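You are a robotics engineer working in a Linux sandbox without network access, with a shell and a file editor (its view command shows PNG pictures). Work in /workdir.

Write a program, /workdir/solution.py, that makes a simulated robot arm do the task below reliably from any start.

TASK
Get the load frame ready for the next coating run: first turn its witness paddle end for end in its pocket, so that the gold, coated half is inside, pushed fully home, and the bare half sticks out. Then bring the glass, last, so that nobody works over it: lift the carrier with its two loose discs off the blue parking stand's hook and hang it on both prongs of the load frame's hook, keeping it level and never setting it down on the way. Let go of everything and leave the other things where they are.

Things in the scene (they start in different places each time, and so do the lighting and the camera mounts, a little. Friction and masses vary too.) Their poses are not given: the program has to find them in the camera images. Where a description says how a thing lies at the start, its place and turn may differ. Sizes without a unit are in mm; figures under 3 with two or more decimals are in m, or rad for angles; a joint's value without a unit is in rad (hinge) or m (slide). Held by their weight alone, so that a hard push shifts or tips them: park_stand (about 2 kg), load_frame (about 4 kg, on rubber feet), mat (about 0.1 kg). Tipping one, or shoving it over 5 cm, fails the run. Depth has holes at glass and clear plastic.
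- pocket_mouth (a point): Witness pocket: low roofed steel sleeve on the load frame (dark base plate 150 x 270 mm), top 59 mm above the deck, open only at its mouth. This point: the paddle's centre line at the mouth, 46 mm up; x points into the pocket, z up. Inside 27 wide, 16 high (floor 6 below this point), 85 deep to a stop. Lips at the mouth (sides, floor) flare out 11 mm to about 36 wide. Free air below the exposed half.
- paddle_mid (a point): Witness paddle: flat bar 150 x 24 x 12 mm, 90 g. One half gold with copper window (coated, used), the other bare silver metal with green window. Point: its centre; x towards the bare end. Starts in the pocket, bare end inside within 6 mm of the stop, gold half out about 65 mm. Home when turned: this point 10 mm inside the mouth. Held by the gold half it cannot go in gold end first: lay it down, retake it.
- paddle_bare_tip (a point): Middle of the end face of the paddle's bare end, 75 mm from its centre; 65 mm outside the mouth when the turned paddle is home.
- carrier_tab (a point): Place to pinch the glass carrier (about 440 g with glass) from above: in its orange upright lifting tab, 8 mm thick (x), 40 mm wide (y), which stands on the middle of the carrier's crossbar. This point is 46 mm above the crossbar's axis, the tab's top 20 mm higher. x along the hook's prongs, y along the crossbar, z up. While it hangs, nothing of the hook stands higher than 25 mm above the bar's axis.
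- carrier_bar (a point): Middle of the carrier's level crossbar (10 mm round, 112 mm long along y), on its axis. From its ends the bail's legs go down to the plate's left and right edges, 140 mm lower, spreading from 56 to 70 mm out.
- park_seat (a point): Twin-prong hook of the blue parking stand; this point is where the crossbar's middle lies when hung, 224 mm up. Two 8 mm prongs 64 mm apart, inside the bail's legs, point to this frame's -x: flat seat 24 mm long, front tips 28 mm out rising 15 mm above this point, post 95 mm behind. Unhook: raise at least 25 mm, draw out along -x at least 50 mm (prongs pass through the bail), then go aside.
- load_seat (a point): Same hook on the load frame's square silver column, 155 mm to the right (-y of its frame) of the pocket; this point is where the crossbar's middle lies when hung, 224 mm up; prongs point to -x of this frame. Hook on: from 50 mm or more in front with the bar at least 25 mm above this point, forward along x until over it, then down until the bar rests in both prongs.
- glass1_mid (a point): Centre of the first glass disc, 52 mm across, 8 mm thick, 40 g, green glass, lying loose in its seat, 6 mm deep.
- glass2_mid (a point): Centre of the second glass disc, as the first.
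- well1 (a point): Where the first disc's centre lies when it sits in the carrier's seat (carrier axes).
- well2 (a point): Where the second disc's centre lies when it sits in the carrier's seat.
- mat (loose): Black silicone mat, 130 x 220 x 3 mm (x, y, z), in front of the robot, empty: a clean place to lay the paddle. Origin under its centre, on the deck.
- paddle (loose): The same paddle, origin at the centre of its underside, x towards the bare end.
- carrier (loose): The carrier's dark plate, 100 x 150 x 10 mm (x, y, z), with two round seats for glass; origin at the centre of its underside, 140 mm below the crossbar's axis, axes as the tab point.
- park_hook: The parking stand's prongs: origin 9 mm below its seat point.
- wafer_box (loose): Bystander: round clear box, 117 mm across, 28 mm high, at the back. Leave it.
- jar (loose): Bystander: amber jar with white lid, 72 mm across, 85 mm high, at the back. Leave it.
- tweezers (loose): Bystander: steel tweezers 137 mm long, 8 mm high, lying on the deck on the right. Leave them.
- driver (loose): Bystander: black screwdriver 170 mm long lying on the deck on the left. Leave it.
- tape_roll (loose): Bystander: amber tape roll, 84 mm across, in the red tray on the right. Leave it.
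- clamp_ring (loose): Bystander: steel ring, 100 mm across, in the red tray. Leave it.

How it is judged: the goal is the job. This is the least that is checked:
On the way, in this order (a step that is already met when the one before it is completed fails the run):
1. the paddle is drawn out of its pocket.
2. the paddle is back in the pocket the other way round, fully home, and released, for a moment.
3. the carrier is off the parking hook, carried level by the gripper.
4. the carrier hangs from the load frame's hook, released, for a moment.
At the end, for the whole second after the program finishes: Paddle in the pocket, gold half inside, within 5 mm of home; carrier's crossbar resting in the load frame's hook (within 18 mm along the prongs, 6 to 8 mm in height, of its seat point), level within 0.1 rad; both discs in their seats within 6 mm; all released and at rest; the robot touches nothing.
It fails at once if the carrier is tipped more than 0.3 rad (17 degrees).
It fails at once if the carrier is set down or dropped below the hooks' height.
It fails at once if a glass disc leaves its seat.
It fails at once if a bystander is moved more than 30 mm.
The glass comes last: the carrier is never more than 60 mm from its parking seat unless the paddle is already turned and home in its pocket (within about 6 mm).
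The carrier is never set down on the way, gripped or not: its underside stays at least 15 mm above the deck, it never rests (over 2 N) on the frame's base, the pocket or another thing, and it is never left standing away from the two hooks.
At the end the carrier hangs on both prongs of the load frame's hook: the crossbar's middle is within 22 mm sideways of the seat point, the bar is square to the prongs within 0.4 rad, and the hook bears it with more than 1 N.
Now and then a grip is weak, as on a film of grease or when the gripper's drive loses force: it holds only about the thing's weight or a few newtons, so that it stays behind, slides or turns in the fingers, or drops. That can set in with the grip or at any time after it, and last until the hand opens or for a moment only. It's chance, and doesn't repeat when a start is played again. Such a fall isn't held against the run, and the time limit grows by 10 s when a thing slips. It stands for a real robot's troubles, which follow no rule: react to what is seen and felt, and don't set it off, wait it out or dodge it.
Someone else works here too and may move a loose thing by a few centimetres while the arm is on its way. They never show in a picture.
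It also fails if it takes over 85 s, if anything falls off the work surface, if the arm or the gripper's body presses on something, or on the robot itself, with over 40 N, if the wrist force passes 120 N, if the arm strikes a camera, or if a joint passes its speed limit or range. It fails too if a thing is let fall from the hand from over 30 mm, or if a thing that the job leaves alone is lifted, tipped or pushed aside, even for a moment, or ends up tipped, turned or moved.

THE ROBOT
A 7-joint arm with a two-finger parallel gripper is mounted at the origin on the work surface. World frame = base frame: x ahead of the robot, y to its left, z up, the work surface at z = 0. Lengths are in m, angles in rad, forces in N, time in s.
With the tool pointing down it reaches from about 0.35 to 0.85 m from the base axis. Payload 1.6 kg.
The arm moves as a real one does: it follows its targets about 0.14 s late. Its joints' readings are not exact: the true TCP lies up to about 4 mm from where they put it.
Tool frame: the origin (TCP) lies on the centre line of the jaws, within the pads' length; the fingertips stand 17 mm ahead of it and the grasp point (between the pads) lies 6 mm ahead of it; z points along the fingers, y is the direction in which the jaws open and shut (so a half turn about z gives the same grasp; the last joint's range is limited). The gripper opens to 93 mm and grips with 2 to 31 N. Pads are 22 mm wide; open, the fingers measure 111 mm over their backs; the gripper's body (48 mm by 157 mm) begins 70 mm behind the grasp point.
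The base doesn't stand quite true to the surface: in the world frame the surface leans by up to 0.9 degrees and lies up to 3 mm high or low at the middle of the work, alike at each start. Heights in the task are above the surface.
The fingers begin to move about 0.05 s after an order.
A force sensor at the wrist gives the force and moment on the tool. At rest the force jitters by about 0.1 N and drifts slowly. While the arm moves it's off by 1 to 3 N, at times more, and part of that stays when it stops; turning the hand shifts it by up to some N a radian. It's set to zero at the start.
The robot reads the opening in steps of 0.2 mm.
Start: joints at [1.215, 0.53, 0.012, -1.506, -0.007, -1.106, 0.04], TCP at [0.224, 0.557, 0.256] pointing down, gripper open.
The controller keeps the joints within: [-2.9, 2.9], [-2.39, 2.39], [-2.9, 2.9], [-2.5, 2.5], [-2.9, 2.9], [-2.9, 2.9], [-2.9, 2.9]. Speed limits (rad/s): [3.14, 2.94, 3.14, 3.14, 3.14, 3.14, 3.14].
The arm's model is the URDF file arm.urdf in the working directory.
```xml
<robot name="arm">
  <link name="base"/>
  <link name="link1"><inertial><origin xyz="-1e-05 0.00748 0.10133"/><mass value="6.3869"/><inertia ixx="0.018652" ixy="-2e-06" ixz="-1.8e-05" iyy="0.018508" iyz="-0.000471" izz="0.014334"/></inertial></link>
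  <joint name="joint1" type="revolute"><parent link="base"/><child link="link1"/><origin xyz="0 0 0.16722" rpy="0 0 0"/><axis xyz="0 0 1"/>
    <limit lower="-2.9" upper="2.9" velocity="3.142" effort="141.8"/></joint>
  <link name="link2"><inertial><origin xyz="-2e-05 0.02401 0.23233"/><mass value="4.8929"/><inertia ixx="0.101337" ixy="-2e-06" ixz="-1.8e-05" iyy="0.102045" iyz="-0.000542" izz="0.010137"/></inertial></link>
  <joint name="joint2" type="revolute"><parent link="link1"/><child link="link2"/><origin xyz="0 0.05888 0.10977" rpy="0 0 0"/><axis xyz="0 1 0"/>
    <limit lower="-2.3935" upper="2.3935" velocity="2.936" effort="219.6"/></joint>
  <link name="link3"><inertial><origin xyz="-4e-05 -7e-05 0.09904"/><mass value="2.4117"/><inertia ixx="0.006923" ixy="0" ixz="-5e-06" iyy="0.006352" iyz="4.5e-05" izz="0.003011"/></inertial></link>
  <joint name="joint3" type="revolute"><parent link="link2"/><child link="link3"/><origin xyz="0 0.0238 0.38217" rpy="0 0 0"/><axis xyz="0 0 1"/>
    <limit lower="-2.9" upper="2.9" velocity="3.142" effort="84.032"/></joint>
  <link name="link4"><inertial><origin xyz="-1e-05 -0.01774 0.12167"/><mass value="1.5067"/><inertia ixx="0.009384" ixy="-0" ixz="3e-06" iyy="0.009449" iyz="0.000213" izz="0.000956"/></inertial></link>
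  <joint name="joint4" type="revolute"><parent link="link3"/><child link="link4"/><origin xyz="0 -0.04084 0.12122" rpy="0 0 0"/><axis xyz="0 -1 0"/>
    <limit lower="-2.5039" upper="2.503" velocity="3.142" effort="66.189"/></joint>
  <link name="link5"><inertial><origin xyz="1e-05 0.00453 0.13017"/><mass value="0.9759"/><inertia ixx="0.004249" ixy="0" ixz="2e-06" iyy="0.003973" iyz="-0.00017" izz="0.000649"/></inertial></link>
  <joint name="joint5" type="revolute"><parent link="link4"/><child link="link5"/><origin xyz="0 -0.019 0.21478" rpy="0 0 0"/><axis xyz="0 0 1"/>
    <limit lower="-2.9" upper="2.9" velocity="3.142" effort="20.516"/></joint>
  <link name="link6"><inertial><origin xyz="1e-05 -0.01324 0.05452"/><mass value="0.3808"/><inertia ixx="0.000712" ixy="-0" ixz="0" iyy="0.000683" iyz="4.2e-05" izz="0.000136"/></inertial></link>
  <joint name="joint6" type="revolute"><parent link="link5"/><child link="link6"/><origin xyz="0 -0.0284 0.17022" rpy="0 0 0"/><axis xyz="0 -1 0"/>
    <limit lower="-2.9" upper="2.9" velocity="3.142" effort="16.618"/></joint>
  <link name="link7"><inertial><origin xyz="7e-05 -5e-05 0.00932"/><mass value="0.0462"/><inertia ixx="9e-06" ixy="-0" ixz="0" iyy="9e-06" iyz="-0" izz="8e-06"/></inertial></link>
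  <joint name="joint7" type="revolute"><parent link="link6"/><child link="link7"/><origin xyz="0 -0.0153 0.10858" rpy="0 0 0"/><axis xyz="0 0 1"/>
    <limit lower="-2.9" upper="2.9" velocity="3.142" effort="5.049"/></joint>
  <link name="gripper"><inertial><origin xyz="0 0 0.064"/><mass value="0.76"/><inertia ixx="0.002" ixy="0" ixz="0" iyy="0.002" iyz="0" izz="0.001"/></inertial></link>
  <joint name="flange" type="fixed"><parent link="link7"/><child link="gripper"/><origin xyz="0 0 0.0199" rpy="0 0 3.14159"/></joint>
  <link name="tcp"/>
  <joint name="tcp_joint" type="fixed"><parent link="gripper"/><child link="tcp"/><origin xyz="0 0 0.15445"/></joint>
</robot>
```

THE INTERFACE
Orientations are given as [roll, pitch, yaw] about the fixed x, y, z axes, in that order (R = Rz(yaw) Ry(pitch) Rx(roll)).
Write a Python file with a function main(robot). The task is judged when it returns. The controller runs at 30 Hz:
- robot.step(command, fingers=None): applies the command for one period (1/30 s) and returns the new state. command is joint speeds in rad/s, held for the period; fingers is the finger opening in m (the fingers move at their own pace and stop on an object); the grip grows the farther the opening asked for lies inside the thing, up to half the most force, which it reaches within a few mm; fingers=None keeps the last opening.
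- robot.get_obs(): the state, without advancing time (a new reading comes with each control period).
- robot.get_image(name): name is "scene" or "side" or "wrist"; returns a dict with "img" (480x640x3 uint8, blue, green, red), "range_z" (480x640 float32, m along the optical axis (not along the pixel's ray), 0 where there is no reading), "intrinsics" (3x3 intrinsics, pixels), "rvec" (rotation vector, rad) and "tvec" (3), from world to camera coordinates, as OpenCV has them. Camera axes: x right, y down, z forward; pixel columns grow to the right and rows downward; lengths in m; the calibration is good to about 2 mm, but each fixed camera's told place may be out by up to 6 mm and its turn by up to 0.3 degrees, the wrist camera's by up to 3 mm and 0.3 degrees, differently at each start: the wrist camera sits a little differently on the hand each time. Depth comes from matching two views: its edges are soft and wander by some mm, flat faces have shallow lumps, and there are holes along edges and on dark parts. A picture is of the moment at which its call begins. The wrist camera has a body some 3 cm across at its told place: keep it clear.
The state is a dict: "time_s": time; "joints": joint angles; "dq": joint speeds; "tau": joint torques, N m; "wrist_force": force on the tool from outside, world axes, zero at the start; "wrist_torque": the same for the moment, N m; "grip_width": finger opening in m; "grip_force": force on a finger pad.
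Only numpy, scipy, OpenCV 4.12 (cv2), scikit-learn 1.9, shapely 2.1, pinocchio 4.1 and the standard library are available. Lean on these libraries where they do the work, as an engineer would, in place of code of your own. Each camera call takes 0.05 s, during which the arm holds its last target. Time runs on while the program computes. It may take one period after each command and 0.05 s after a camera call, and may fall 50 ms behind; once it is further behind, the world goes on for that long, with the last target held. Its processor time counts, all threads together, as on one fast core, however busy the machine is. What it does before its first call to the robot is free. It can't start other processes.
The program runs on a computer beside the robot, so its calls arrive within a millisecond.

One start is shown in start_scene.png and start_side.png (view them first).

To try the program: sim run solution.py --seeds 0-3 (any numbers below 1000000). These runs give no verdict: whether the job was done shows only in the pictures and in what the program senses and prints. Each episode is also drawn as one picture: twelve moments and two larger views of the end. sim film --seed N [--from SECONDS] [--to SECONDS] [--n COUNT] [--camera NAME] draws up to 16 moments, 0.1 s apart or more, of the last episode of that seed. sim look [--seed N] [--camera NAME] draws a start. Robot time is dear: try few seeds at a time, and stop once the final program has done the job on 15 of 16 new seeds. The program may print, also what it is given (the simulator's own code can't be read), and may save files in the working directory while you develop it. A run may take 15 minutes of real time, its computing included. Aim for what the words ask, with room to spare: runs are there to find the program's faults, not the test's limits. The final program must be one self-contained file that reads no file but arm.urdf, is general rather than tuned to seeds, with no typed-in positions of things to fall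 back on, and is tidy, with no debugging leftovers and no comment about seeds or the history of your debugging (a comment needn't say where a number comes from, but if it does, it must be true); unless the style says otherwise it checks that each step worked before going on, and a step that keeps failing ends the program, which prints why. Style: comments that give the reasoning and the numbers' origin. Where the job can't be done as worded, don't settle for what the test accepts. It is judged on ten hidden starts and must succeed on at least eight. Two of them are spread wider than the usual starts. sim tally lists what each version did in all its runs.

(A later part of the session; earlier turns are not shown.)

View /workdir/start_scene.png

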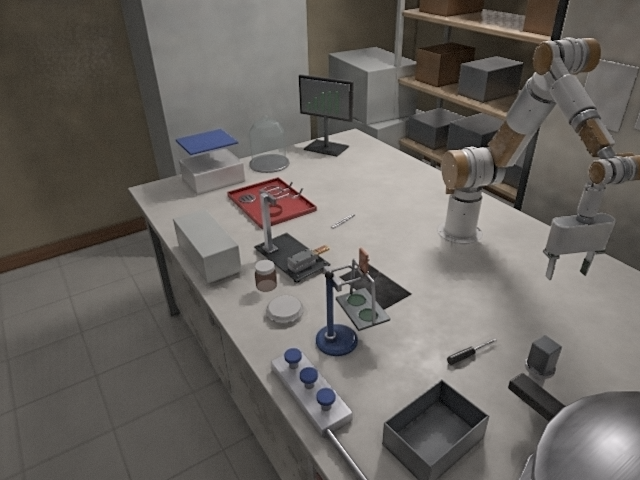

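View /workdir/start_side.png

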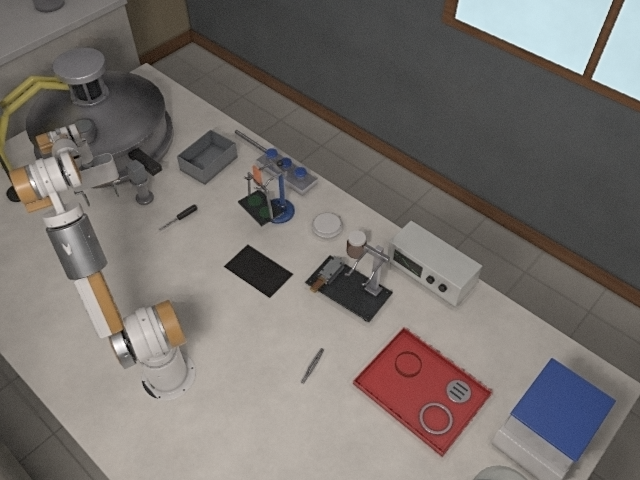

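```bash
cd /workdir; cat > solution.py <<'E'
"""Turn the witness paddle in its pocket, then move the glass carrier to the load frame.

The fixed cameras find the furniture to about a centimetre; the wrist camera then measures each
thing from close by, just before it is touched, and checks the result afterwards.

Everything is worked out in the deck frame: the base frame, tilted so that the work surface is
z = 0. A pose is (x, y, z, yaw), upright on the deck. The hand's pose is that of its grasp point,
with x towards the camera's side and y across the jaws. Units: m, rad, N, s.
Sizes come from the task's description, unless marked "measured" (in wrist depth pictures).
"""
from collections import deque, namedtuple

import cv2
import numpy as np
import pinocchio as pin
import shapely
from scipy import ndimage
from scipy.optimize import least_squares
from scipy.spatial.transform import Rotation
from scipy.stats import theilslopes

DT = 1 / 30
LAG = 0.14                      # the arm follows its targets this late

# Hand
GRASP_AHEAD = 0.006             # grasp point ahead of the TCP
TIPS = 0.011                    # fingertips below the grasp point
OPEN = 0.093
PAD_FRONT, PAD_TOP = 0.0105, 0.033   # measured: pads' face on the camera's side, and upper end
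ROLL_RANGE = 2.75               # last joint's range of 2.9, less a margin
REACH = (0.31, 0.86)            # from the base axis; the elbow's limit is met at 0.30
SAFE_Z = 0.345                  # fingertips pass 40 mm over the tallest thing, the 290 mm tab
BUMP = 18.0                     # unexpected force that stops a move; 40 N would fail the job

# Paddle and pocket
PADDLE_L, PADDLE_W, PADDLE_H = 0.150, 0.024, 0.012
HOME_OUT = 0.065                # length that sticks out when it is home
ROOF_Z, PADDLE_Z = 0.059, 0.052  # top of the pocket; top of the paddle lying in it
ROOF_L, ROOF_W = 0.089, 0.039   # measured
LIPS = 0.011
PLATE = (-0.046, 0.104, -0.228, 0.042)   # measured: the base plate's sides, from the mouth
PLATE_Z = 0.018                 # measured
HOLD_END = 0.035                # grip this far from the end: pads stay 8 mm off the lips at home
HOLD_UP = 0.001                 # grasp point over the paddle's top: fingertips 2 mm off the mat
CARRY_Z = 0.082                 # the held paddle's underside passes 10 mm over the pocket's top
MAT_L, MAT_W, MAT_Z = 0.220, 0.130, 0.003

# Hooks and carrier
SEAT_Z = 0.224
SEAT_FROM_MOUTH = (-0.015, -0.155)       # the x is measured
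PRONG = np.array([[-0.028, 0.011], [-0.012, -0.009], [0.012, -0.009], [0.028, 0.009],
                  [0.090, 0.009]])       # measured: a prong's axis (x, z) from the seat point
YOKE = (0.089, 0.103, 0.044, 0.021)      # measured: bar behind the prongs (x, x, half width, top)
TAB_TOP = 0.066                 # above the crossbar's axis
TAB_HOLD = 0.040                # 6 mm under the named point: more pad on the tab, yet the
                                # fingertips stay 4 mm higher than any part of the hook
TRAY_TOP = -0.130               # top of the carrier's plate, from the crossbar's axis
UNHOOK_UP, UNHOOK_OUT = 0.034, 0.065     # the least is 25 and 50 mm


class Failure(Exception):
    """The job cannot go on."""


class Mishap(Exception):
    """A step went wrong in a way that a new look and a new try may put right."""


# ---------------------------------------------------------------- geometry

def wrap(angle):
    return (angle + np.pi) % (2 * np.pi) - np.pi


def turn(xy, yaw):
    """Rotate points (..., 2) about z; yaw broadcasts against them."""
    c, s = np.cos(yaw), np.sin(yaw)
    return np.stack([c * xy[..., 0] - s * xy[..., 1], s * xy[..., 0] + c * xy[..., 1]], -1)


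def shift(pose, x=0.0, y=0.0, z=0.0, yaw=0.0):
    """The pose moved along its own axes."""
    return pose + np.array([*turn(np.array([x, y]), pose[3]), z, yaw])


def at_height(pose, z):
    return np.array([pose[0], pose[1], z, pose[3]])


def seen_from(pose, points):
    """Points (..., 3) in the pose's own frame."""
    d = points[..., :3] - pose[:3].astype(points.dtype)
    return np.concatenate([turn(d, -float(pose[3])), d[..., 2:]], -1)


def within(points, x=(-9, 9), y=(-9, 9), z=(-9, 9)):
    """Mask of the points inside a box."""
    mask = True
    for axis, (lo, hi) in enumerate((x, y, z)):
        mask = mask & (points[..., axis] > lo) & (points[..., axis] < hi)
    return mask


def grid(xs, ys):
    return np.stack(np.meshgrid(xs, ys, indexing="ij"), -1)


def steps(half, step):
    return np.arange(-half, half + step / 2, step)


def corners(x0, x1, y0, y1):
    return np.array([[x0, y0], [x1, y0], [x1, y1], [x0, y1]])


def disc(radius, x=0.0):
    return turn(np.array([radius, 0.0]), np.arange(10) * np.pi / 5) + [x, 0.0]


def fit_plane(points, bands, start=None):
    """z = a x + b y + c, fitted to the points in ever narrower bands; (a, b, c), inliers."""
    design = np.c_[points[:, :2], np.ones(len(points))]
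    plane = np.array([0, 0, np.median(points[:, 2])]) if start is None else start
    for band in bands:
        near = np.abs(design @ plane - points[:, 2]) < band
        plane = np.linalg.lstsq(design[near], points[near, 2], rcond=None)[0]
    return plane, near


def levelling(points):
    """The transform that brings the work surface among these points to z = 0."""
    points = points[within(points, z=(-0.03, 0.03))]
    if len(points) < 500:
        raise Failure("the work surface is not in view")
    (a, b, c), near = fit_plane(points, (0.012, 0.008, 0.005, 0.003, 0.002, 0.002))
    x, y = points[near, :2].mean(0)
    move = np.eye(4)
    move[:3, :3] = Rotation.from_rotvec([-b, a, 0]).as_matrix()
    move[:3, 3] = [x, y, 0] - move[:3, :3] @ [x, y, a * x + b * y + c]
    return move


# ---------------------------------------------------------------- pictures

class View:
    """A colour picture with a 3-D point at each pixel (NaN where there is no depth)."""

    def __init__(self, shot, frame):
        """frame: transform from the coordinates of the camera's told pose to the wanted ones."""
        self.image, self.lens = shot["img"], shot["intrinsics"]
        told = np.eye(4)
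        told[:3, :3], told[:3, 3] = cv2.Rodrigues(shot["rvec"])[0], np.ravel(shot["tvec"])
        self.camera = frame @ np.linalg.inv(told)
        depth = np.where(shot["range_z"] > 0, shot["range_z"], np.float32("nan"))
        rows, cols = np.indices(depth.shape, np.float32, sparse=True)
        rays = cv2.merge([cols * depth, rows * depth, depth])
        self.xyz = cv2.transform(
            rays, np.c_[self.camera[:3, :3] @ np.linalg.inv(self.lens), self.camera[:3, 3]])

    def points(self, stride=1):
        points = self.xyz[::stride, ::stride].reshape(-1, 3)
        return points[np.isfinite(points[:, 2])]

    def rectify(self, pose, xs, ys):
        """Colour, and height over the pose, seen towards a grid in the pose's level plane."""
        xy = turn(grid(xs, ys), pose[3]) + pose[:2]
        points = np.dstack([xy, np.full(xy.shape[:2], pose[2])])
        pixels = (points - self.camera[:3, 3]) @ self.camera[:3, :3] @ self.lens.T
        pixels = (pixels[..., :2] / pixels[..., 2:]).astype(np.float32)
        colour = cv2.remap(self.image.astype(np.float32), pixels, None, cv2.INTER_LINEAR,
                           borderValue=(np.nan,) * 3)
        height = cv2.remap(np.ascontiguousarray(self.xyz[..., 2]), pixels, None,
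                           cv2.INTER_NEAREST, borderValue=np.nan)
        return colour, height - pose[2]


def warmth(colour):
    """Red over blue, whatever the brightness: near 0 for greys, over 0.2 for gold or orange."""
    blue, red = colour[..., 0].astype(np.float32), colour[..., 2].astype(np.float32)
    return (red - blue) / (red + blue + 10)


def camera_offset(points):
    """The wrist camera's mounting error, from where it sees the open pads (hand frame)."""
    pads = points[within(points, (-0.02, 0.02), (-0.06, 0.06), (-0.002, 0.024))]
    faces = pads[np.abs(pads[:, 0]) < 0.005, 1]
    left, right = np.median(faces[faces > 0]), np.median(faces[faces < 0])
    middle = (left + right) / 2
    behind = np.abs(points[:, 1] - middle) - (left - right) / 2   # depth into a finger
    front = points[(behind > 0.0015) & (behind < 0.005) & within(points, (0.005, 0.017),
                                                                 z=(-0.002, 0.024))]
    ledge = points[(behind > 0.0008) & (behind < 0.002) & within(points, (-0.005, 0.005),
                                                                 z=(0.027, 0.039))]
    offset = np.array([PAD_FRONT - np.median(front[:, 0]), -middle,
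                       PAD_TOP - np.median(ledge[:, 2])])
    return np.clip(np.nan_to_num(offset), -0.004, 0.004)   # 3 mm, and 0.3 degrees at 150 mm


# ---------------------------------------------------------------- coarse search on maps of the deck

CELL = 0.005
MAP_X, MAP_Y = np.arange(0.15, 1.0, CELL), np.arange(-0.7, 0.7, CELL)   # the arm's reach, ahead
MAP_XY = grid(MAP_X, MAP_Y)


def cells(xy):
    """Flat indices into a map; points beyond it fall on its rim."""
    i = np.clip((xy[..., 0] - MAP_X[0]) / CELL + 0.5, 0, len(MAP_X) - 1).astype(int)
    j = np.clip((xy[..., 1] - MAP_Y[0]) / CELL + 0.5, 0, len(MAP_Y) - 1).astype(int)
    return i * len(MAP_Y) + j


def height_map(view):
    """Highest point in each cell, NaN where unseen. The arm overhead is left out."""
    points = view.points()
    points = points[within(points, MAP_X[[0, -1]], MAP_Y[[0, -1]], (-0.02, 0.31))]
    heights = np.full(MAP_XY.shape[:2], np.nan, np.float32)
    np.fmax.at(heights.ravel(), cells(points), points[:, 2])
    return heights


def dark_map(view):
    """1 where the deck is black, 0 where it is light, NaN where something stands in the way."""
    colour, height = view.rectify(np.array([0, 0, MAT_Z, 0]), MAP_X, MAP_Y)
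    grey, flat = colour.mean(-1), np.abs(height) < 0.008
    if not flat.any():
        return np.full(grey.shape, np.nan)
    dark = grey < 0.45 * np.nanpercentile(grey[flat], 85)   # shadows are lighter than that
    return np.where(flat | (dark & np.isnan(height)), dark, np.nan)   # black may give no depth


def patch(x0, x1, y0, y1, value, step):
    """Template samples (x, y, expected value) that fill a rectangle."""
    xy = grid(np.linspace(x0, x1, round((x1 - x0) / step) + 1),
              np.linspace(y0, y1, round((y1 - y0) / step) + 1)).reshape(-1, 2)
    return np.c_[xy, np.full(len(xy), value)]


def rim(x0, x1, y0, y1, out, value, step):
    """Template samples round a rectangle, `out` outside it (or inside, if negative)."""
    x0, x1, y0, y1 = x0 - out, x1 + out, y0 - out, y1 + out
    return np.vstack([patch(*side, value, step) for side in
                      ((x0, x0, y0, y1), (x1, x1, y0, y1), (x0, x1, y0, y0), (x0, x1, y1, y1))])


def best_match(maps, template, tolerance, places, yaws):
    """The pose at which the template agrees best with the maps, and the share that agrees."""
    xy = (turn(template[:, :2], yaws[:, None]).astype(np.float32)
          + places[:, None, None].astype(np.float32))
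    index, score = cells(xy), 0.0
    for values in maps:
        error = (values.ravel()[index] - template[:, 2].astype(np.float32)) / tolerance
        agrees = np.where(np.isnan(error), 0.4, 1 / (1 + error * error))   # unseen: undecided
        score = score + agrees.mean(-1) / len(maps)
    i, j = np.unravel_index(score.argmax(), score.shape)
    return np.array([*places[i], 0.0, yaws[j]]), score[i, j]


def search(maps, template, tolerance, places, yaws, name):
    """Try the template at the given places and turns, then finely round the best one."""
    if len(places):
        pose, _ = best_match(maps, template, tolerance, places, yaws)
        near = pose[:2] + grid(steps(0.016, 0.004), steps(0.016, 0.004)).reshape(-1, 2)
        pose, score = best_match(maps, template, tolerance, near, pose[3] + steps(0.14, 0.02))
        if score > 0.45:
            return pose
    raise Failure(f"cannot find the {name}")


def thinned(mask, every):
    """Places of the mask's cells, no more than one in each block of every x every cells."""
    blocks = np.unique(np.argwhere(mask) // every, axis=0)
    return (blocks * every + (every - 1) / 2) * CELL + [MAP_X[0], MAP_Y[0]]


def find_furniture(maps):
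    """Rough poses of the pocket's mouth and of the parking seat, by their shapes."""
    top = np.fmax(*maps)
    # Both have a hook's yoke at one height, so only such cells need to be tried.
    places = thinned(np.abs(top - SEAT_Z - YOKE[3]) < 0.012, 4)
    yaws = steps(np.pi / 2, 0.1)        # hooks that face away could not be loaded
    behind = np.array([(YOKE[0] + YOKE[1]) / 2, 0, 0])
    yoke = patch(0, 0, -0.035, 0.035, SEAT_Z + YOKE[3], 0.01)
    to_mouth = -behind - [*SEAT_FROM_MOUTH, 0]
    frame = np.vstack([rim(*PLATE, -0.012, PLATE_Z, 0.04), rim(*PLATE, 0.016, 0, 0.04),
                       patch(0.01, 0.08, -0.01, 0.01, ROOF_Z, 0.012),
                       patch(-0.05, -0.02, 0, 0, PADDLE_Z, 0.01)]) + to_mouth
    tray = (-0.05, 0.05, -0.075, 0.075)
    stand = np.vstack([rim(*tray, -0.01, SEAT_Z + TRAY_TOP, 0.02),
                       rim(*tray, 0.016, 0, 0.04)]) - behind
    mouth = search(maps, np.vstack([yoke, frame]), 0.008, places, yaws, "load frame")
    park = search(maps, np.vstack([yoke, stand]), 0.008, places, yaws, "parking stand")
    return shift(mouth, *to_mouth[:2], ROOF_Z), shift(park, -behind[0], 0, SEAT_Z)


def find_mat(views, last=None):
    """The mat's pose, x along its length; `last` narrows the search to where it lay before."""
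    maps = [dark_map(view) for view in views]
    sides = (-MAT_L / 2, MAT_L / 2, -MAT_W / 2, MAT_W / 2)
    template = np.vstack([rim(*sides, -0.03, 1, 0.04), rim(*sides, -0.007, 1, 0.03),
                          rim(*sides, 0.007, 0, 0.03)])
    if last is None:
        places = thinned(ndimage.binary_erosion(np.nansum(maps, 0) > 0, iterations=7), 3)
        yaws = steps(np.pi / 2, 0.12)
    else:
        places = last[:2] + grid(steps(0.06, 0.015), steps(0.06, 0.015)).reshape(-1, 2)
        yaws = last[3] + steps(0.48, 0.12)
    return at_height(search(maps, template, 0.3, places, yaws, "mat"), MAT_Z)


# ---------------------------------------------------------------- close measurements

def fit_hook(view, guess):
    """The seat's pose, by fitting the two prongs and their yoke to the depth points."""
    points = view.points(2)
    points = points[within(seen_from(guess, points), (-0.06, 0.13), (-0.075, 0.075),
                           (-0.016, 0.028))]
    points = points[::max(1, len(points) // 700)].astype(float)
    if len(points) < 100:
        raise Mishap("no hook where it was expected")
    start, along = PRONG[:-1], np.diff(PRONG, axis=0)

    def misfit(pose):
        x, y, z = seen_from(pose, points).T
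        d = np.c_[x, z][:, None] - start
        d -= np.clip((d * along).sum(-1) / (along * along).sum(-1), 0, 1)[..., None] * along
        prong = np.hypot(np.linalg.norm(d, axis=-1).min(1), np.abs(y) - 0.032) - 0.004
        yoke = np.linalg.norm([x - np.clip(x, *YOKE[:2]), y - np.clip(y, -YOKE[2], YOKE[2]),
                               z - YOKE[3]], axis=0)
        return np.where(yoke < np.abs(prong), yoke, prong)

    seat = guess
    for scale in (0.006, 0.0015):       # first wide enough to catch it, then blind to the rest
        fit = least_squares(misfit, seat, loss="cauchy", f_scale=scale, max_nfev=25,
                            x_scale=[1, 1, 1, 15])
        seat = fit.x
    if np.mean(np.abs(fit.fun) < 0.002) < 0.4:
        raise Mishap("the hook's shape does not fit")
    return seat


RES = 0.00025                   # of the rectified pictures in which edges are found


def edge_strength(colour, on_top):
    """Along a profile: how well each place serves as a rising, and as a falling, edge.

    Depth edges wander, so they only pick out which of the sharp colour edges is meant; where
    the colours give no contrast, they decide alone.
    """
    sharp = np.linalg.norm(ndimage.gaussian_filter1d(np.nan_to_num(colour), 1.5, 0, 1), axis=1)
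    step = ndimage.gaussian_filter1d(on_top, 0.0012 / RES, order=1)
    sharp = np.sqrt(sharp + 1)
    return np.maximum(step, 0) * sharp, np.maximum(-step, 0) * sharp


def fit_sides(view, pose, span, width, play):
    """Centre the pose on a raised strip of this width, seen over x = span, and align it."""
    xs, ys = np.arange(*span, 0.001), steps(width / 2 + play, RES)
    colour, height = view.rectify(pose, xs, ys)
    on_top, gap, found = np.abs(height) < 0.006, round(width / RES), []
    for rows in np.array_split(np.arange(len(xs)), len(xs) // 6):
        rising, falling = edge_strength(colour[rows].mean(0), on_top[rows].mean(0))
        both = rising[:-gap] * falling[gap:]
        i = both.argmax()
        if both[i] > 0 and on_top[rows, i:i + gap].mean() > 0.7:
            found.append((xs[rows].mean(), ys[i] + gap * RES / 2,
                          np.nanmedian(height[rows, i:i + gap])))
    if len(found) < max(3, len(xs) // 12):
        raise Mishap("no edges where they were expected")
    x, y, z = np.array(found).T
    slope, offset = theilslopes(y, x, method="joint")[:2]
    return shift(pose, 0, offset, np.median(z), np.arctan(slope))


def fit_near_end(view, pose, play, drop=0.006):
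    """Slide the pose along x onto the edge at which a raised face begins."""
    xs = steps(play, RES)
    colour, height = view.rectify(pose, xs, steps(0.008, 0.001))
    on_top = (np.abs(height) < drop).mean(1)
    rising, _ = edge_strength(colour.mean(1), on_top)
    if on_top[-8:].mean() - on_top[:8].mean() < 0.5:
        raise Mishap("no end where it was expected")
    return shift(pose, xs[rising.argmax()])


def fit_mouth(view, guess):
    """The middle of the pocket roof's front edge."""
    mouth = fit_sides(view, guess, (0.008, ROOF_L - 0.008), ROOF_W, 0.012)
    mouth = fit_near_end(view, mouth, 0.010, drop=0.0035)   # the paddle lies only 7 mm lower
    return fit_sides(view, mouth, (0.003, ROOF_L - 0.003), ROOF_W, 0.005)


# end: pose of the middle of an end's top edge, x along the paddle; gold: is that the gold end?
# rise: the top's slope along x.
Paddle = namedtuple("Paddle", "end gold rise")


def other_end(paddle):
    end = shift(paddle.end, PADDLE_L * np.cos(np.arctan(paddle.rise)), 0,
                PADDLE_L * np.sin(np.arctan(paddle.rise)), np.pi)
    return Paddle(end, not paddle.gold, -paddle.rise)


def blobs(view, mask):
    """Points and colours of the mask's patches, largest first, with thin bridges cut."""
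    mask = cv2.morphologyEx(mask.astype(np.uint8), cv2.MORPH_CLOSE, np.ones((3, 3)))
    mask = cv2.morphologyEx(mask, cv2.MORPH_OPEN, np.ones((5, 5)))
    _, labels, stats, _ = cv2.connectedComponentsWithStats(mask)
    for label in 1 + np.argsort(-stats[1:, cv2.CC_STAT_AREA])[:8]:
        inside = (labels == label) & np.isfinite(view.xyz[..., 2])
        if inside.sum() > 150:
            yield view.xyz[inside].astype(float), view.image[inside]


def fit_bar(points, heading):
    """A flat bar's top: its nearer end along `heading`, its slope, length and width."""
    (a, b, c), top = fit_plane(points, (0.02, 0.008, 0.004, 0.002))
    xy = points[top, :2]
    axis = np.linalg.eigh(np.cov(xy.T))[1][:, 1]
    axis *= np.sign(axis @ [np.cos(heading), np.sin(heading)])
    yaw = heading + wrap(np.arctan2(axis[1], axis[0]) - heading)
    lo, hi = np.percentile(turn(xy, -yaw), [0.3, 99.7], axis=0)
    x, y = turn(np.array([lo[0], (lo[1] + hi[1]) / 2]), yaw)
    return np.array([x, y, a * x + b * y + c, yaw]), axis @ [a, b], *(hi - lo)


def paddle_in_pocket(view, mouth):
    """The end that sticks out of the pocket, or None if nothing does."""
    near = seen_from(mouth, view.xyz)
    mask = within(near, (-0.16, -LIPS - 0.002), (-0.03, 0.03), (PLATE_Z + 0.006 - ROOF_Z, 0.005))
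    for points, colours in blobs(view, mask):
        local = seen_from(mouth, points)
        neck = local[within(local, (-0.025, 0), (-0.008, 0.008))]
        if len(neck) < 30 or np.median(neck[:, 2]) < -0.018:
            continue
        (a, b, c), top = fit_plane(local, (0.02, 0.008, 0.004, 0.002))
        x = np.percentile(local[top, 0], 0.3)
        tip = top & (local[:, 0] < x + 0.05)
        end = shift(mouth, x, np.median(local[tip, 1]), a * x + c)
        return Paddle(end, np.median(warmth(colours[tip])) > 0.15, a)
    return None


def paddle_lying(view, mouth):
    """The bare end of the paddle lying free on the mat, the deck or the frame's base, or None."""
    near = seen_from(at_height(mouth, 0), view.xyz)
    on_base = within(near, (PLATE[0] - 0.005, PLATE[1] + 0.005),
                     (PLATE[2] - 0.005, PLATE[3] + 0.005))
    pocket = within(near, (-LIPS - 0.003, ROOF_L + 0.004), (-0.025, 0.025))
    mask = (near[..., 2] > np.where(on_base, PLATE_Z + 0.007, 0.008)) & (near[..., 2] < 0.06)
    for points, colours in blobs(view, mask & ~pocket):
        end, rise, length, width = fit_bar(points, 0.0)
        if not (0.125 < length < 0.165 and 0.008 < width < 0.034):
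            continue
        first = seen_from(end, points)[:, 0] < length / 2
        contrast = np.median(warmth(colours[first])) - np.median(warmth(colours[~first]))
        if abs(contrast) > 0.08:
            paddle = Paddle(shift(end, (length - PADDLE_L) / 2), contrast > 0, rise)
            return other_end(paddle) if paddle.gold else paddle
    return None


def paddle_in_hand(view, hand):
    """The held paddle's far tip in the hand's frame (x, y, height of its top) and its slope."""
    near = seen_from(hand, view.xyz)
    mask = within(near, (0.015, 0.11), (-0.009, 0.009), (-0.03, 0.02))
    mask &= near[..., 0] < seen_from(hand, view.camera[:3, 3])[0] + 0.02
    points = near[mask].astype(float)
    if len(points) < 1500:
        raise Mishap("the paddle is not level in the fingers")
    (rise, _, height), top = fit_plane(points, (0.02, 0.008, 0.004, 0.002))
    if abs(rise) > 0.05 or top.mean() < 0.7:
        raise Mishap("the paddle has turned in the fingers")
    # The tip is out of view, but lies 75 mm beyond the line where gold meets bare metal.
    xs = np.arange(0.016, 0.085, 0.0005)
    axis = shift(hand, z=height + rise * 0.04)
    colour, _ = view.rectify(axis, xs, np.array([-0.01, -0.005, 0, 0.005, 0.01]))
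    warm = np.median(warmth(colour), axis=1)
    split = np.abs(np.cumsum(warm - warm.mean())).argmax()
    if abs(warm[:split + 1].mean() - warm[split:].mean()) < 0.08:
        raise Mishap("the paddle has slid in the fingers")
    x = xs[split] + PADDLE_L / 2
    axis = fit_sides(view, axis, (0.025, 0.092), PADDLE_W, 0.006)
    return np.array([x, seen_from(hand, shift(axis, x))[1], height + rise * x]), rise


def find_tab(view, seat):
    """Pose of the middle of the tab's top, x along the prongs."""
    near = seen_from(seat, view.xyz)
    mask = within(near, (-0.08, 0.08), (-0.08, 0.08), (0.04, 0.09)) & (warmth(view.image) > 0.12)
    for points, _ in blobs(view, mask):
        points = points[points[:, 2] > np.percentile(points[:, 2], 90) - 0.004]
        end, _, length, width = fit_bar(points, seat[3] + np.pi / 2)
        if 0.03 < length < 0.05 and width < 0.015:
            return at_height(shift(end, length / 2, yaw=-np.pi / 2), np.median(points[:, 2]))
    raise Mishap("cannot see the carrier's tab")


def fit_tray(view, bar):
    """The carrier's plate under a crossbar pose: slopes along x and y, and height error."""
    points = seen_from(shift(bar, z=TRAY_TOP), view.points(2))
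    points = points[within(points, (-0.047, 0.047), (-0.072, 0.072), (-0.04, 0.025))]
    if len(points) < 200:
        raise Mishap("cannot see the carrier's plate")
    return fit_plane(points.astype(float), (0.015, 0.008, 0.004, 0.002, 0.002))[0]


# ---------------------------------------------------------------- keeping clear

# A body is a list of upright prisms: (outline, bottom, top).
HAND = [(corners(-0.012, 0.012, -0.04, 0.04), -TIPS, 0.07),        # fingers, half open
        (corners(-0.026, 0.026, -0.08, 0.08), 0.068, 0.16),        # gripper's body
        (corners(0.02, 0.09, -0.026, 0.01), 0.12, 0.16),           # camera, at its told place
        (disc(0.05), 0.15, 0.25), (disc(0.09), 0.245, 0.4)]        # wrist, generously
HELD_PADDLE = [(corners(-HOLD_END, PADDLE_L - HOLD_END, -0.012, 0.012), -0.013, 0)]
CARRIER = [(corners(-0.05, 0.05, -0.075, 0.075), -0.14, -0.125),   # from the crossbar
           (corners(-0.008, 0.008, -0.075, 0.075), -0.14, 0.006),
           (corners(-0.008, 0.008, -0.02, 0.02), 0, TAB_TOP)]
HELD_CARRIER = [(outline[:, ::-1], lo - TAB_HOLD, hi - TAB_HOLD) for outline, lo, hi in CARRIER]
HOOK = [(corners(-0.032, 0.104, -0.045, 0.045), -0.014, 0.025),    # from the seat
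        (corners(0.085, 0.125, -0.02, 0.02), -SEAT_Z, 0.035)]
STAND_FOOT = [(disc(0.07, 0.105), -SEAT_Z, 0.025 - SEAT_Z)]
FRAME_BASE = [(corners(*PLATE), -ROOF_Z, 0.024 - ROOF_Z),          # from the mouth
              (corners(-LIPS, ROOF_L, -0.022, 0.022), -ROOF_Z, 0.003)]


def placed(body, pose):
    return [(shapely.Polygon(turn(outline, pose[3]) + pose[:2]), lo + pose[2], hi + pose[2])
            for outline, lo, hi in body]


def find_clutter(maps, known):
    """Prisms round whatever else stands on the deck, such as the jar."""
    top = np.fmax(*maps)
    solid = ndimage.binary_opening((top > 0.015) & (top < 0.2), np.ones((3, 3)))
    taken = shapely.union_all([outline for outline, _, _ in known]).buffer(0.025)
    solid[solid] = ~shapely.contains_xy(taken, *MAP_XY[solid].T)
    labels, count = ndimage.label(solid)
    found = [labels == label for label in range(1, count + 1)]
    return [(shapely.MultiPoint(MAP_XY[part]).convex_hull.buffer(0.008, quad_segs=1), 0,
             np.percentile(top[part], 90)) for part in found if part.sum() >= 20]


def clearance(body, poses, obstacles):
    """For each of the poses, the gap between the body and the nearest obstacle, up to 60 mm."""
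    outlines, bottoms, tops = (np.array(column) for column in zip(*obstacles))
    gaps = np.full(len(poses), 0.06)
    for outline, lo, hi in body:
        shapes = shapely.polygons(turn(outline, poses[:, 3:]) + poses[:, None, :2])
        i, j = shapely.STRtree(outlines).query(shapes, "dwithin", 0.06)
        vertical = np.maximum(bottoms[j] - poses[i, 2] - hi, poses[i, 2] + lo - tops[j])
        np.minimum.at(gaps, i, np.hypot(shapely.distance(shapes[i], outlines[j]),
                                        np.maximum(vertical, 0)))
    return gaps


def roll(poses):
    """The last joint's angle: with the tool down it is the hand's bearing less its yaw."""
    return np.arctan2(poses[..., 1], poses[..., 0]) - poses[..., 3]


def unwound(pose):
    """The same pose with its yaw written so that the last joint can take it."""
    return pose + [0, 0, 0, roll(pose) - wrap(roll(pose))]


def reachable(poses):
    radius = np.hypot(poses[..., 0], poses[..., 1])
    return (radius > REACH[0]) & (radius < REACH[1]) & (np.abs(roll(poses)) < ROLL_RANGE)


def plan_route(start, goal, body, obstacles, margin):
    """Waypoints to the goal: straight if that is clear, else by the shortest clear detour."""
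    def via(z, *between):
        return [at_height(pose, z) for pose in (start, *between, goal)] + [goal]

    level = max(start[2], goal[2])
    over = SAFE_Z - TIPS - min(lo for _, lo, _ in body)
    routes = [[goal], via(level)]
    for back in (0.04, 0.08, 0.13):     # the free room is on the robot's side of the furniture
        inward = [np.r_[-back * p[:2] / np.hypot(*p[:2]), 0, 0] for p in (start, goal)]
        turned = start + [0, 0, 0, goal[3] - start[3]]
        moved = goal - [0, 0, 0, goal[3] - start[3]]
        routes += [via(level, (start + goal + inward[0] + inward[1]) / 2),
                   via(level, turned + inward[0]), via(level, moved + inward[1]),
                   via(level, start + inward[0], goal + inward[1])]
    routes.append(via(max(level, over)))
    # Where the move begins or ends closer to something than the margin, ask for no more.
    wanted = min(margin, 0.8 * clearance(body, np.array([start, goal]), obstacles).min())
    for route in routes:
        poses = np.vstack([np.linspace(a, b, 2 + int(np.linalg.norm(
            (b - a) * [1, 1, 1, 0.12]) / 0.015)) for a, b in zip([start] + route, route)])
        if reachable(poses).all() and clearance(body, poses, obstacles).min() > wanted:
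            return route
    raise Failure("there is no clear way for the hand")


def choose_bed(mat, hand, obstacles):
    """Where to lay the paddle (the hand's pose), with room to take it again by its other half."""
    options, costs = [], []
    for x, y in grid(steps(0.02, 0.02), steps(0.036, 0.018)).reshape(-1, 2):
        for skew in steps(0.6, 0.2):
            outline = turn(corners(-PADDLE_L / 2, PADDLE_L / 2, -0.012, 0.012), skew) + [x, y]
            if (np.abs(outline) < [MAT_L / 2 - 0.01, MAT_W / 2 - 0.01]).all():
                for yaw in (skew, skew + np.pi):
                    middle = shift(mat, x, y, PADDLE_H + HOLD_UP, yaw)
                    options.append([unwound(shift(shift(middle, yaw=half), HOLD_END - PADDLE_L / 2))
                                    for half in (0, np.pi)])
                    turning = abs(options[-1][0][3] - hand[3]) + abs(options[-1][1][3] - hand[3])
                    costs.append(0.1 * np.hypot(x, y) + 0.003 * abs(skew) + 0.003 * turning)
    lay, take = np.array(options).transpose(1, 0, 2)
    rising = [(outline, lo, hi + 0.1) for outline, lo, hi in HAND + HELD_PADDLE]
    room = np.minimum(clearance(rising, lay, obstacles), clearance(rising, take, obstacles))
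    merit = np.where(reachable(lay) & reachable(take), np.minimum(room, 0.045) - costs, -1)
    best = merit.argmax()
    if merit[best] == -1 or room[best] < 0.005:
        raise Failure("there is no room for the hand over the mat")
    return lay[best]


# ---------------------------------------------------------------- the arm

class Arm:
    """Cartesian moves of the downward hand, watched by the force sensor and the fingers."""

    DOWN = np.diag([1.0, -1.0, -1.0])
    MOVING = [0, 1, 3, 4, 5, 6]         # six joints suffice; the third keeps the elbow upright

    def __init__(self, robot, model):
        self.robot, self.model, self.data = robot, model, model.createData()
        self.tcp = model.getFrameId("tcp")
        self.state = robot.get_obs()
        self.joints = np.array(self.state["joints"])    # where the commands add up to
        self.forces = deque([np.zeros(3)], 4)
        self.held = None                # width of the thing that is in the fingers
        self.deck = np.eye(4)           # base frame to deck frame
        self.eye = np.zeros(3)          # wrist camera's mounting error, in the hand's frame
        self.target = self.pose_at(self.joints)

    def hand_frame(self, joints):
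        """The hand's frame in the base frame."""
        pin.framesForwardKinematics(self.model, self.data, joints)
        frame = self.data.oMf[self.tcp].homogeneous.copy()
        frame[:3, 3] += GRASP_AHEAD * frame[:3, 2]
        frame[:3, :3] = frame[:3, :3] @ self.DOWN
        return frame

    def pose_at(self, joints):
        frame = self.deck @ self.hand_frame(joints)
        return unwound(np.r_[frame[:3, 3], np.arctan2(frame[1, 0], frame[0, 0])])

    @property
    def pose(self):
        return self.pose_at(self.state["joints"])

    @property
    def force(self):
        return np.mean(self.forces, 0)

    def level(self, correction):
        self.deck = correction @ self.deck
        self.target = self.pose_at(self.joints)

    def step(self, target, fingers=None):
        """One control period towards the target."""
        to_base = self.deck[:3, :3].T
        rotation = to_base @ pin.rpy.rpyToMatrix(0, 0, target[3]) @ self.DOWN
        position = to_base @ (target[:3] + [0, 0, GRASP_AHEAD] - self.deck[:3, 3])
        joints = self.joints.copy()
        for _ in range(2):
            jacobian = pin.computeFrameJacobian(self.model, self.data, joints, self.tcp,
                                                pin.LOCAL_WORLD_ALIGNED)
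            pin.framesForwardKinematics(self.model, self.data, joints)
            now = self.data.oMf[self.tcp]
            error = np.r_[position - now.translation, pin.log3(rotation @ now.rotation.T)]
            joints[self.MOVING] += np.linalg.solve(jacobian[:, self.MOVING], error)
        if (np.abs(joints) > self.model.upperPositionLimit - 0.02).any():
            raise Failure("the pose is beyond a joint's range")
        speeds = (joints - self.joints) / DT
        speeds /= max(1, (np.abs(speeds) / (0.8 * self.model.velocityLimit)).max())
        self.state = self.robot.step(speeds, fingers)
        self.joints += speeds * DT
        self.target = np.array(target)
        self.forces.append(self.deck[:3, :3] @ self.state["wrist_force"])

    def wait(self, seconds, fingers=None):
        for _ in range(round(seconds / DT)):
            self.step(self.target, fingers)

    def halt(self):
        """Take back the lead that the target has over the arm."""
        lead, here = self.target, self.pose
        for share in (0.5, 0.8, 1.0):
            self.step(lead + share * (here - lead))
        self.wait(0.25)

    def check_grip(self):
        if self.held and self.state["grip_width"] < self.held / 3:
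            self.held = None
            self.halt()
            raise Mishap("the fingers have lost their hold")

    def move(self, *route, speed=0.55, accel=1.6, spin=2.1, fingers=None, limit=BUMP, settle=0.27):
        """Through the waypoints, along straight legs whose ends overlap a little."""
        start, legs, end = self.target, [], 0.0
        for a, b in zip((start, *route), route):
            length = np.linalg.norm((b - a)[:3])
            angle = max(abs(b[3] - a[3]), abs(roll(b) - roll(a)))
            if length < 1e-4 and angle < 1e-3:
                continue
            # A minimum-jerk leg peaks at 1.875 d/t in speed and at 5.77 d/t^2 in acceleration.
            time = max(1.875 * length / speed, np.sqrt(5.77 * length / accel),
                       1.875 * angle / spin, np.sqrt(5.77 * angle / (3 * spin)), 0.2)
            begin = end - 0.3 * min(time, legs[-1][1]) if legs else 0.0
            legs.append((begin, time, b - a))
            end = begin + time
        rest = self.force
        for now in np.arange(DT, end + settle + DT, DT):
            target = start.copy()
            for begin, time, change in legs:
                s = min(max((now - begin) / time, 0), 1)
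                target += change * s ** 3 * (10 - 15 * s + 6 * s * s)
            self.step(target, fingers)
            self.check_grip()
            if np.linalg.norm(self.forces[-1] - rest) > limit:
                self.halt()
                raise Mishap("the hand met something on its way")

    def feel(self, goal, speed, limit, rest, yielding=False):
        """Go straight and slowly until `limit` N resist; True if they did before the goal.

        When yielding, the hand gives way to sideways forces, so that a slot can guide it.
        """
        start = self.target
        length = np.linalg.norm((goal - start)[:3])
        ahead = (goal - start)[:3] / length
        done, pace, aside = 0.0, 0.0, np.zeros(3)
        for _ in range(round((length / speed + 0.15 + 2 * LAG) / DT)):
            force = (self.forces[-1] + self.forces[-2]) / 2 - rest
            if -force @ ahead > limit or np.linalg.norm(force) > BUMP:
                self.halt()
                return True
            if yielding:
                # Under 1.5 N it may be the sensor's own error. The gain is low because of the lag.
                across = force - (force @ ahead) * ahead
                aside += (across - np.clip(across, -1.5, 1.5)) * 0.0006 * DT
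            pace = min(speed, pace + speed * DT / 0.25)
            done = min(length, done + pace * DT)
            self.step(start + (goal - start) * done / length + np.r_[aside, 0])
            self.check_grip()
        return False

    def fingers_to(self, opening):
        """Order an opening and wait until the fingers have come to rest."""
        widths = []
        while len(widths) < 45 and (len(widths) < 7 or np.ptp(widths[-4:]) > 0.0003):
            self.step(self.target, opening)
            widths.append(self.state["grip_width"])
        return widths[-1]

    def grip(self, least, most):
        width = self.fingers_to(0.0)
        if not least < width < most:
            raise Mishap(f"the fingers closed on {width * 1000:.0f} mm")
        self.held = width

    def release(self, opening):
        self.held = None
        self.fingers_to(opening)

    def calibrate_camera(self):
        view = View(self.robot.get_image("wrist"),
                    np.linalg.inv(self.hand_frame(self.state["joints"])))
        self.eye = camera_offset(view.points())

    def look(self, camera="wrist"):
        shot, frame = self.robot.get_image(camera), np.eye(4)
        self.state = self.robot.get_obs()
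        if camera == "wrist":
            frame[:3, 3] = self.hand_frame(self.state["joints"])[:3, :3] @ self.eye
            return View(shot, self.deck @ frame)
        # A fixed camera's told pose is off by up to a centimetre out here: level each picture.
        points = View(shot, frame).points(4)
        return View(shot, levelling(points[within(points, (0.25, 0.85), (-0.5, 0.5))]))


# ---------------------------------------------------------------- the job

class Job:
    AJAR = 0.058                # opening round the paddle or the tab: 17 mm to spare each side

    def __init__(self, arm):
        self.arm = arm
        self.mouth = self.seat = self.park = self.mat = None
        self.clutter = []
        self.last_seen = None   # the paddle's bare end, while it is out of the pocket

    def say(self, text):
        print(f"{self.arm.state['time_s']:5.1f} s  {text}")

    def obstacles(self, parked=True):
        return (placed(FRAME_BASE, self.mouth) + placed(HOOK, self.seat) + self.clutter
                + placed(HOOK + STAND_FOOT + (CARRIER if parked else []), self.park))

    def travel(self, goal, **options):
        """A free move of the hand, with the paddle if it holds it."""
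        body = HAND + (HELD_PADDLE if self.arm.held else [])
        route = plan_route(self.arm.target, unwound(goal), body, self.obstacles(), 0.02)
        if self.arm.held:
            options = dict(speed=0.35, accel=1.0, spin=1.7) | options
        self.arm.move(*route, **options)

    def survey(self):
        """Find the furniture, then measure the deck's lean and the load hook from above."""
        arm = self.arm
        arm.calibrate_camera()
        views = [arm.look("scene"), arm.look("side")]
        maps = [height_map(view) for view in views]
        self.mouth, self.park = find_furniture(maps)
        self.seat = at_height(shift(self.mouth, *SEAT_FROM_MOUTH), SEAT_Z)
        self.mat = find_mat(views)
        self.clutter = find_clutter(maps, self.obstacles())
        above = unwound(at_height(shift(self.seat, 0.035, 0.04), SAFE_Z))
        arm.move(at_height(arm.target, SAFE_Z), above, fingers=OPEN)
        # Levelling with this camera also takes in the errors of the arm's own joints.
        arm.level(levelling(arm.look().points(4)))
        arm.wait(0.4)
        self.seat = fit_hook(arm.look(), self.seat)
        self.mouth = at_height(shift(self.seat, *-np.array(SEAT_FROM_MOUTH)), ROOF_Z)

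    # ------------------------------------------------------------ paddle

    def inspect_pocket(self):
        """From above: measure the mouth again and see what sticks out of it."""
        self.travel(shift(self.mouth, -0.012, z=0.085), fingers=self.AJAR)
        view = self.arm.look()
        self.mouth = fit_mouth(view, self.mouth)
        paddle = paddle_in_pocket(view, self.mouth)
        if paddle and abs(paddle.rise) < 0.03:
            paddle = paddle._replace(end=fit_near_end(view, paddle.end, 0.005))
        return paddle

    def take(self, paddle, along=HOLD_END):
        """Grip the paddle `along` from its end, after a last look from just above it."""
        arm = self.arm
        hold = unwound(shift(paddle.end, along, z=HOLD_UP + along * paddle.rise))
        self.travel(shift(hold, z=0.03), fingers=self.AJAR)
        if abs(paddle.rise) < 0.03:
            view = arm.look()
            fit_sides(view, paddle.end, (0.004, 0.045), PADDLE_W, 0.008)
            fit_near_end(view, paddle.end, 0.006)
        arm.move(hold, speed=0.08, limit=7, settle=0.15)
        arm.grip(0.009, PADDLE_W + 0.004)

    def draw_out(self, paddle):
        """Pull the paddle along the pocket's axis until its tip is clear of the lips."""
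        arm = self.arm
        self.take(paddle._replace(end=self.on_axis(paddle.end)))
        # Lifted by 1.5 of its 4 mm of headroom, it slides without scraping the floor.
        clear = shift(self.mouth, HOLD_END - PADDLE_L - LIPS - 0.01)
        arm.move(shift(arm.target, z=0.0015), unwound(at_height(clear, arm.target[2] + 0.0015)),
                 speed=0.13, limit=12)
        tip, _ = paddle_in_hand(arm.look(), arm.pose)
        if abs(tip[0] - (PADDLE_L - HOLD_END)) > 0.006:
            raise Mishap("the paddle has slid in the fingers")
        self.say("paddle drawn out")

    def on_axis(self, pose):
        x, _, z = seen_from(self.mouth, pose)
        return shift(self.mouth, x, 0, z)

    def lay_down(self, gold_held):
        """Carry the paddle low to the mat, feel it down and let go."""
        arm = self.arm
        for _ in range(3):
            bed = choose_bed(self.mat, self.mouth, self.obstacles())
            arm.move(at_height(arm.target, CARRY_Z), settle=0)
            self.travel(at_height(bed, CARRY_Z), settle=0.15)
            before = self.mat
            self.mat = find_mat([arm.look("side"), arm.look()], before)
            if np.linalg.norm((self.mat - before) * [1, 1, 0, 0.1]) < 0.018:
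                break
            self.say("the mat has been moved")
        arm.move(shift(bed, z=0.009), speed=0.2)
        if not arm.feel(shift(bed, z=-0.007), 0.012, 3.0, arm.force):
            raise Failure("felt no mat under the paddle")
        arm.release(self.AJAR)
        held = Paddle(shift(arm.pose, -HOLD_END), gold_held, 0.0)
        self.last_seen = (other_end(held) if gold_held else held).end
        self.say("paddle laid on the mat")

    def find_paddle(self):
        """Look for the free paddle round where it was last known to be."""
        arm = self.arm
        middle = unwound(shift(self.last_seen, PADDLE_L / 2))
        for height in (0.125, SAFE_Z):
            arm.move(at_height(arm.target, max(arm.target[2], 0.05)), settle=0)
            self.travel(at_height(middle, height), fingers=OPEN)
            paddle = paddle_lying(arm.look(), self.mouth)
            if paddle:
                return paddle
        raise Failure("cannot find the paddle")

    def insert(self):
        """Line the held paddle's tip up with the mouth, as the camera sees both, and push it in."""
        arm = self.arm
        ready = shift(self.mouth, HOLD_END - PADDLE_L - LIPS - 0.012)
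        arm.move(at_height(arm.target, CARRY_Z), speed=0.2, settle=0)
        self.travel(at_height(ready, CARRY_Z))
        tip, rise = paddle_in_hand(arm.look(), arm.pose)
        self.say(f"tip {tip * 1000} rise {rise}")
        # 1.5 mm over the floor: the floor's lip guides a low tip, but the roof has none.
        height = PADDLE_Z - ROOF_Z + 0.0015 - tip[2]
        line = unwound(shift(self.mouth, -tip[0], -tip[1], height))   # tip at the mouth
        arm.move(shift(line, -LIPS - 0.008), speed=0.15)
        rest = arm.force
        if (arm.feel(shift(line, 0.012), 0.025, 5.0, rest, yielding=True)
                or arm.feel(shift(arm.target, 0.063), 0.05, 7.0, rest, yielding=True)):
            raise Mishap("the paddle caught on its way in")
        self.push_home(rest)

    def push_home(self, rest):
        """Push until the stop is felt, but no further than leaves the pads clear of the lips."""
        arm = self.arm
        room = -LIPS - 0.014 - seen_from(self.mouth, arm.target)[0]
        arm.feel(shift(arm.target, room), 0.012, 5.0, rest, yielding=True)
        arm.release(self.AJAR)
        self.last_seen = None

    def turn_paddle(self):
        """Do whatever the paddle's present state calls for, until it is seen turned and home."""
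        arm = self.arm
        for _ in range(8):
            if self.last_seen is not None:
                paddle = self.find_paddle()
                self.say(f"lying {paddle}")
                self.take(paddle)
                self.insert()
                continue
            paddle = self.inspect_pocket()
            out = -seen_from(self.mouth, paddle.end)[0]
            self.say(f"pocket {self.mouth} {paddle} out {out} seat {seen_from(self.mouth, self.seat)}")
            if paddle.gold:
                self.draw_out(paddle)
                self.lay_down(True)
            elif out > HOME_OUT + 0.002:
                self.take(paddle._replace(end=self.on_axis(paddle.end)))
                self.push_home(arm.force)
            else:
                self.say(f"paddle turned and home: {out * 1000:.1f} mm stick out")
                return
        raise Failure("the paddle would not go home")

    # ------------------------------------------------------------ carrier

    def move_carrier(self):
        arm = self.arm
        quarter = np.pi / 2
        self.travel(at_height(shift(self.park, yaw=quarter), SAFE_Z), fingers=OPEN)
        view = arm.look()
        self.park = fit_hook(view, self.park)
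        tab = find_tab(view, self.park)
        self.say(f"park {self.park} tab {seen_from(self.park, tab)} {tab[3] - self.park[3]} tray {fit_tray(view, shift(tab, z=-TAB_TOP))}")
        hold = unwound(shift(tab, z=TAB_HOLD - TAB_TOP, yaw=quarter))
        arm.move(shift(hold, z=0.05), hold, speed=0.15, fingers=self.AJAR, limit=7)
        empty = arm.force
        arm.grip(0.005, 0.011)
        arm.move(shift(hold, z=0.008), speed=0.05, accel=0.3)
        self.say(f"weight {arm.force - empty} {fit_tray(arm.look(), shift(arm.pose, z=-TAB_HOLD, yaw=-quarter))}")
        up = TAB_HOLD + UNHOOK_UP
        lifted = unwound(shift(self.park, 0, 0, up, quarter))
        out = unwound(shift(self.park, -UNHOOK_OUT, 0, up, quarter))
        front = unwound(shift(self.seat, -UNHOOK_OUT, 0, up, quarter))
        route = plan_route(out, front, HAND + HELD_CARRIER, self.obstacles(False), 0.025)
        gentle = dict(speed=0.3, accel=0.5, spin=0.8)
        arm.move(lifted, out, *route, **gentle)
        self.say(f"front {arm.force - empty} {fit_tray(arm.look(), shift(arm.pose, z=-TAB_HOLD, yaw=-quarter))}")
        seated = unwound(shift(self.seat, z=TAB_HOLD, yaw=quarter))
        arm.move(shift(seated, z=UNHOOK_UP), shift(seated, z=0.007), **gentle)
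        felt = arm.feel(shift(seated, z=-0.007), 0.008, 3.0, arm.force)
        self.say(f"down {felt} {seen_from(seated, arm.pose)}")
        arm.release(self.AJAR)
        arm.move(at_height(arm.target, SAFE_Z), speed=0.2)
        for _ in range(20):
            view = arm.look()
            tab = find_tab(view, self.seat)
            self.say(f"tab {seen_from(self.seat, tab) * 1000} {fit_tray(view, shift(tab, z=-TAB_TOP))}")
            arm.wait(0.1)
        self.say(f"hook {seen_from(self.seat, fit_hook(view, self.seat))}")


MODEL = pin.buildModelFromUrdf("arm.urdf")


def main(robot):
    cv2.setNumThreads(1)
    job = Job(Arm(robot, MODEL))
    try:
        job.survey()
        job.turn_paddle()
        job.move_carrier()
    except (Failure, Mishap) as reason:
        job.say(f"stopped: {reason}")
E
cat > dev/off.py <<'E'
import sys,pickle,glob,time;sys.path.insert(0,'.')
from solution import *
import solution as S
np.set_printoptions(precision=4,suppress=True,linewidth=170)
class Fake:
    def __init__(s,D): s.D=D;s.k='wrist'
    def get_obs(s): return s.D[s.k]['obs']
    def get_image(s,n): return s.D[s.k if n=='wrist' else n]
for f in sorted(glob.glob('data/c_*')):
    D=pickle.load(open(f,'rb'));r=Fake(D);arm=Arm(r,MODEL);J=Job(arm);t=time.process_time()
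    arm.calibrate_camera();views=[arm.look('scene'),arm.look('side')];maps=[height_map(v) for v in views];t1=time.process_time()
    J.mouth,J.park=find_furniture(maps);J.seat=at_height(shift(J.mouth,*SEAT_FROM_MOUTH),SEAT_Z);t2=time.process_time();J.mat=find_mat(views);J.clutter=find_clutter(maps,J.obstacles())
    print('\neye',arm.eye*1000,'mouth',J.mouth,'park',J.park,'mat',J.mat,len(J.clutter),t1-t,t2-t1,time.process_time()-t2)
    r.k='hook';arm.level(levelling(arm.look().points(4)));t=time.process_time();seat=fit_hook(arm.look(),J.seat);print('seat',seat,(seat-J.seat),time.process_time()-t)
    m=at_height(shift(seat,*-np.array(SEAT_FROM_MOUTH)),ROOF_Z)
    for r.k in('frame','p16','p09'):
        v=arm.look();t=time.process_time();mm=fit_mouth(v,m);p=paddle_in_pocket(v,mm);e=fit_near_end(v,p.end,.005)
        print(r.k,mm,'seat rel',seen_from(mm,seat)*1000,seat[3]-mm[3],'paddle',seen_from(mm,p.end)*1000,seen_from(mm,e)[0]*1000,p.gold,round(p.rise,4),round(time.process_time()-t,3))
    for r.k in('tab','tab2'):
        v=arm.look();pk=fit_hook(v,J.park);tab=find_tab(v,pk);print(r.k,pk,pk-J.park,seen_from(pk,tab)*1000,tab[3]-pk[3],fit_tray(v,shift(tab,z=-TAB_TOP)))
    t=time.process_time();print('bed',choose_bed(J.mat,J.mouth,J.obstacles()),time.process_time()-t)
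E
python3 dev/off.py
```

```text

eye [ 0.4025  2.2333 -1.2116] mouth [0.635  0.2467 0.059  0.0892] park [ 0.4913 -0.2435  0.224  -0.3508] mat [ 0.511   0.059   0.003  -1.4108] 12 0.1382715189999999 0.016165267999999955 0.03741081599999996
seat [0.6352 0.0857 0.2236 0.1197] [ 0.0013 -0.0052 -0.0004  0.0305] 0.13218403000000034
Traceback (most recent call last):
  File "/workdir/dev/off.py", line 17, in <module>
    v=arm.look();t=time.process_time();mm=fit_mouth(v,m);p=paddle_in_pocket(v,mm);e=fit_near_end(v,p.end,.005)
                                          ~~~~~~~~~^^^^^
  File "/workdir/solution.py", line 390, in fit_mouth
    mouth = fit_near_end(view, mouth, 0.010, drop=0.0035)   # the paddle lies only 7 mm lower
  File "/workdir/solution.py", line 383, in fit_near_end
    raise Mishap("no end where it was expected")
solution.Mishap: no end where it was expected
```

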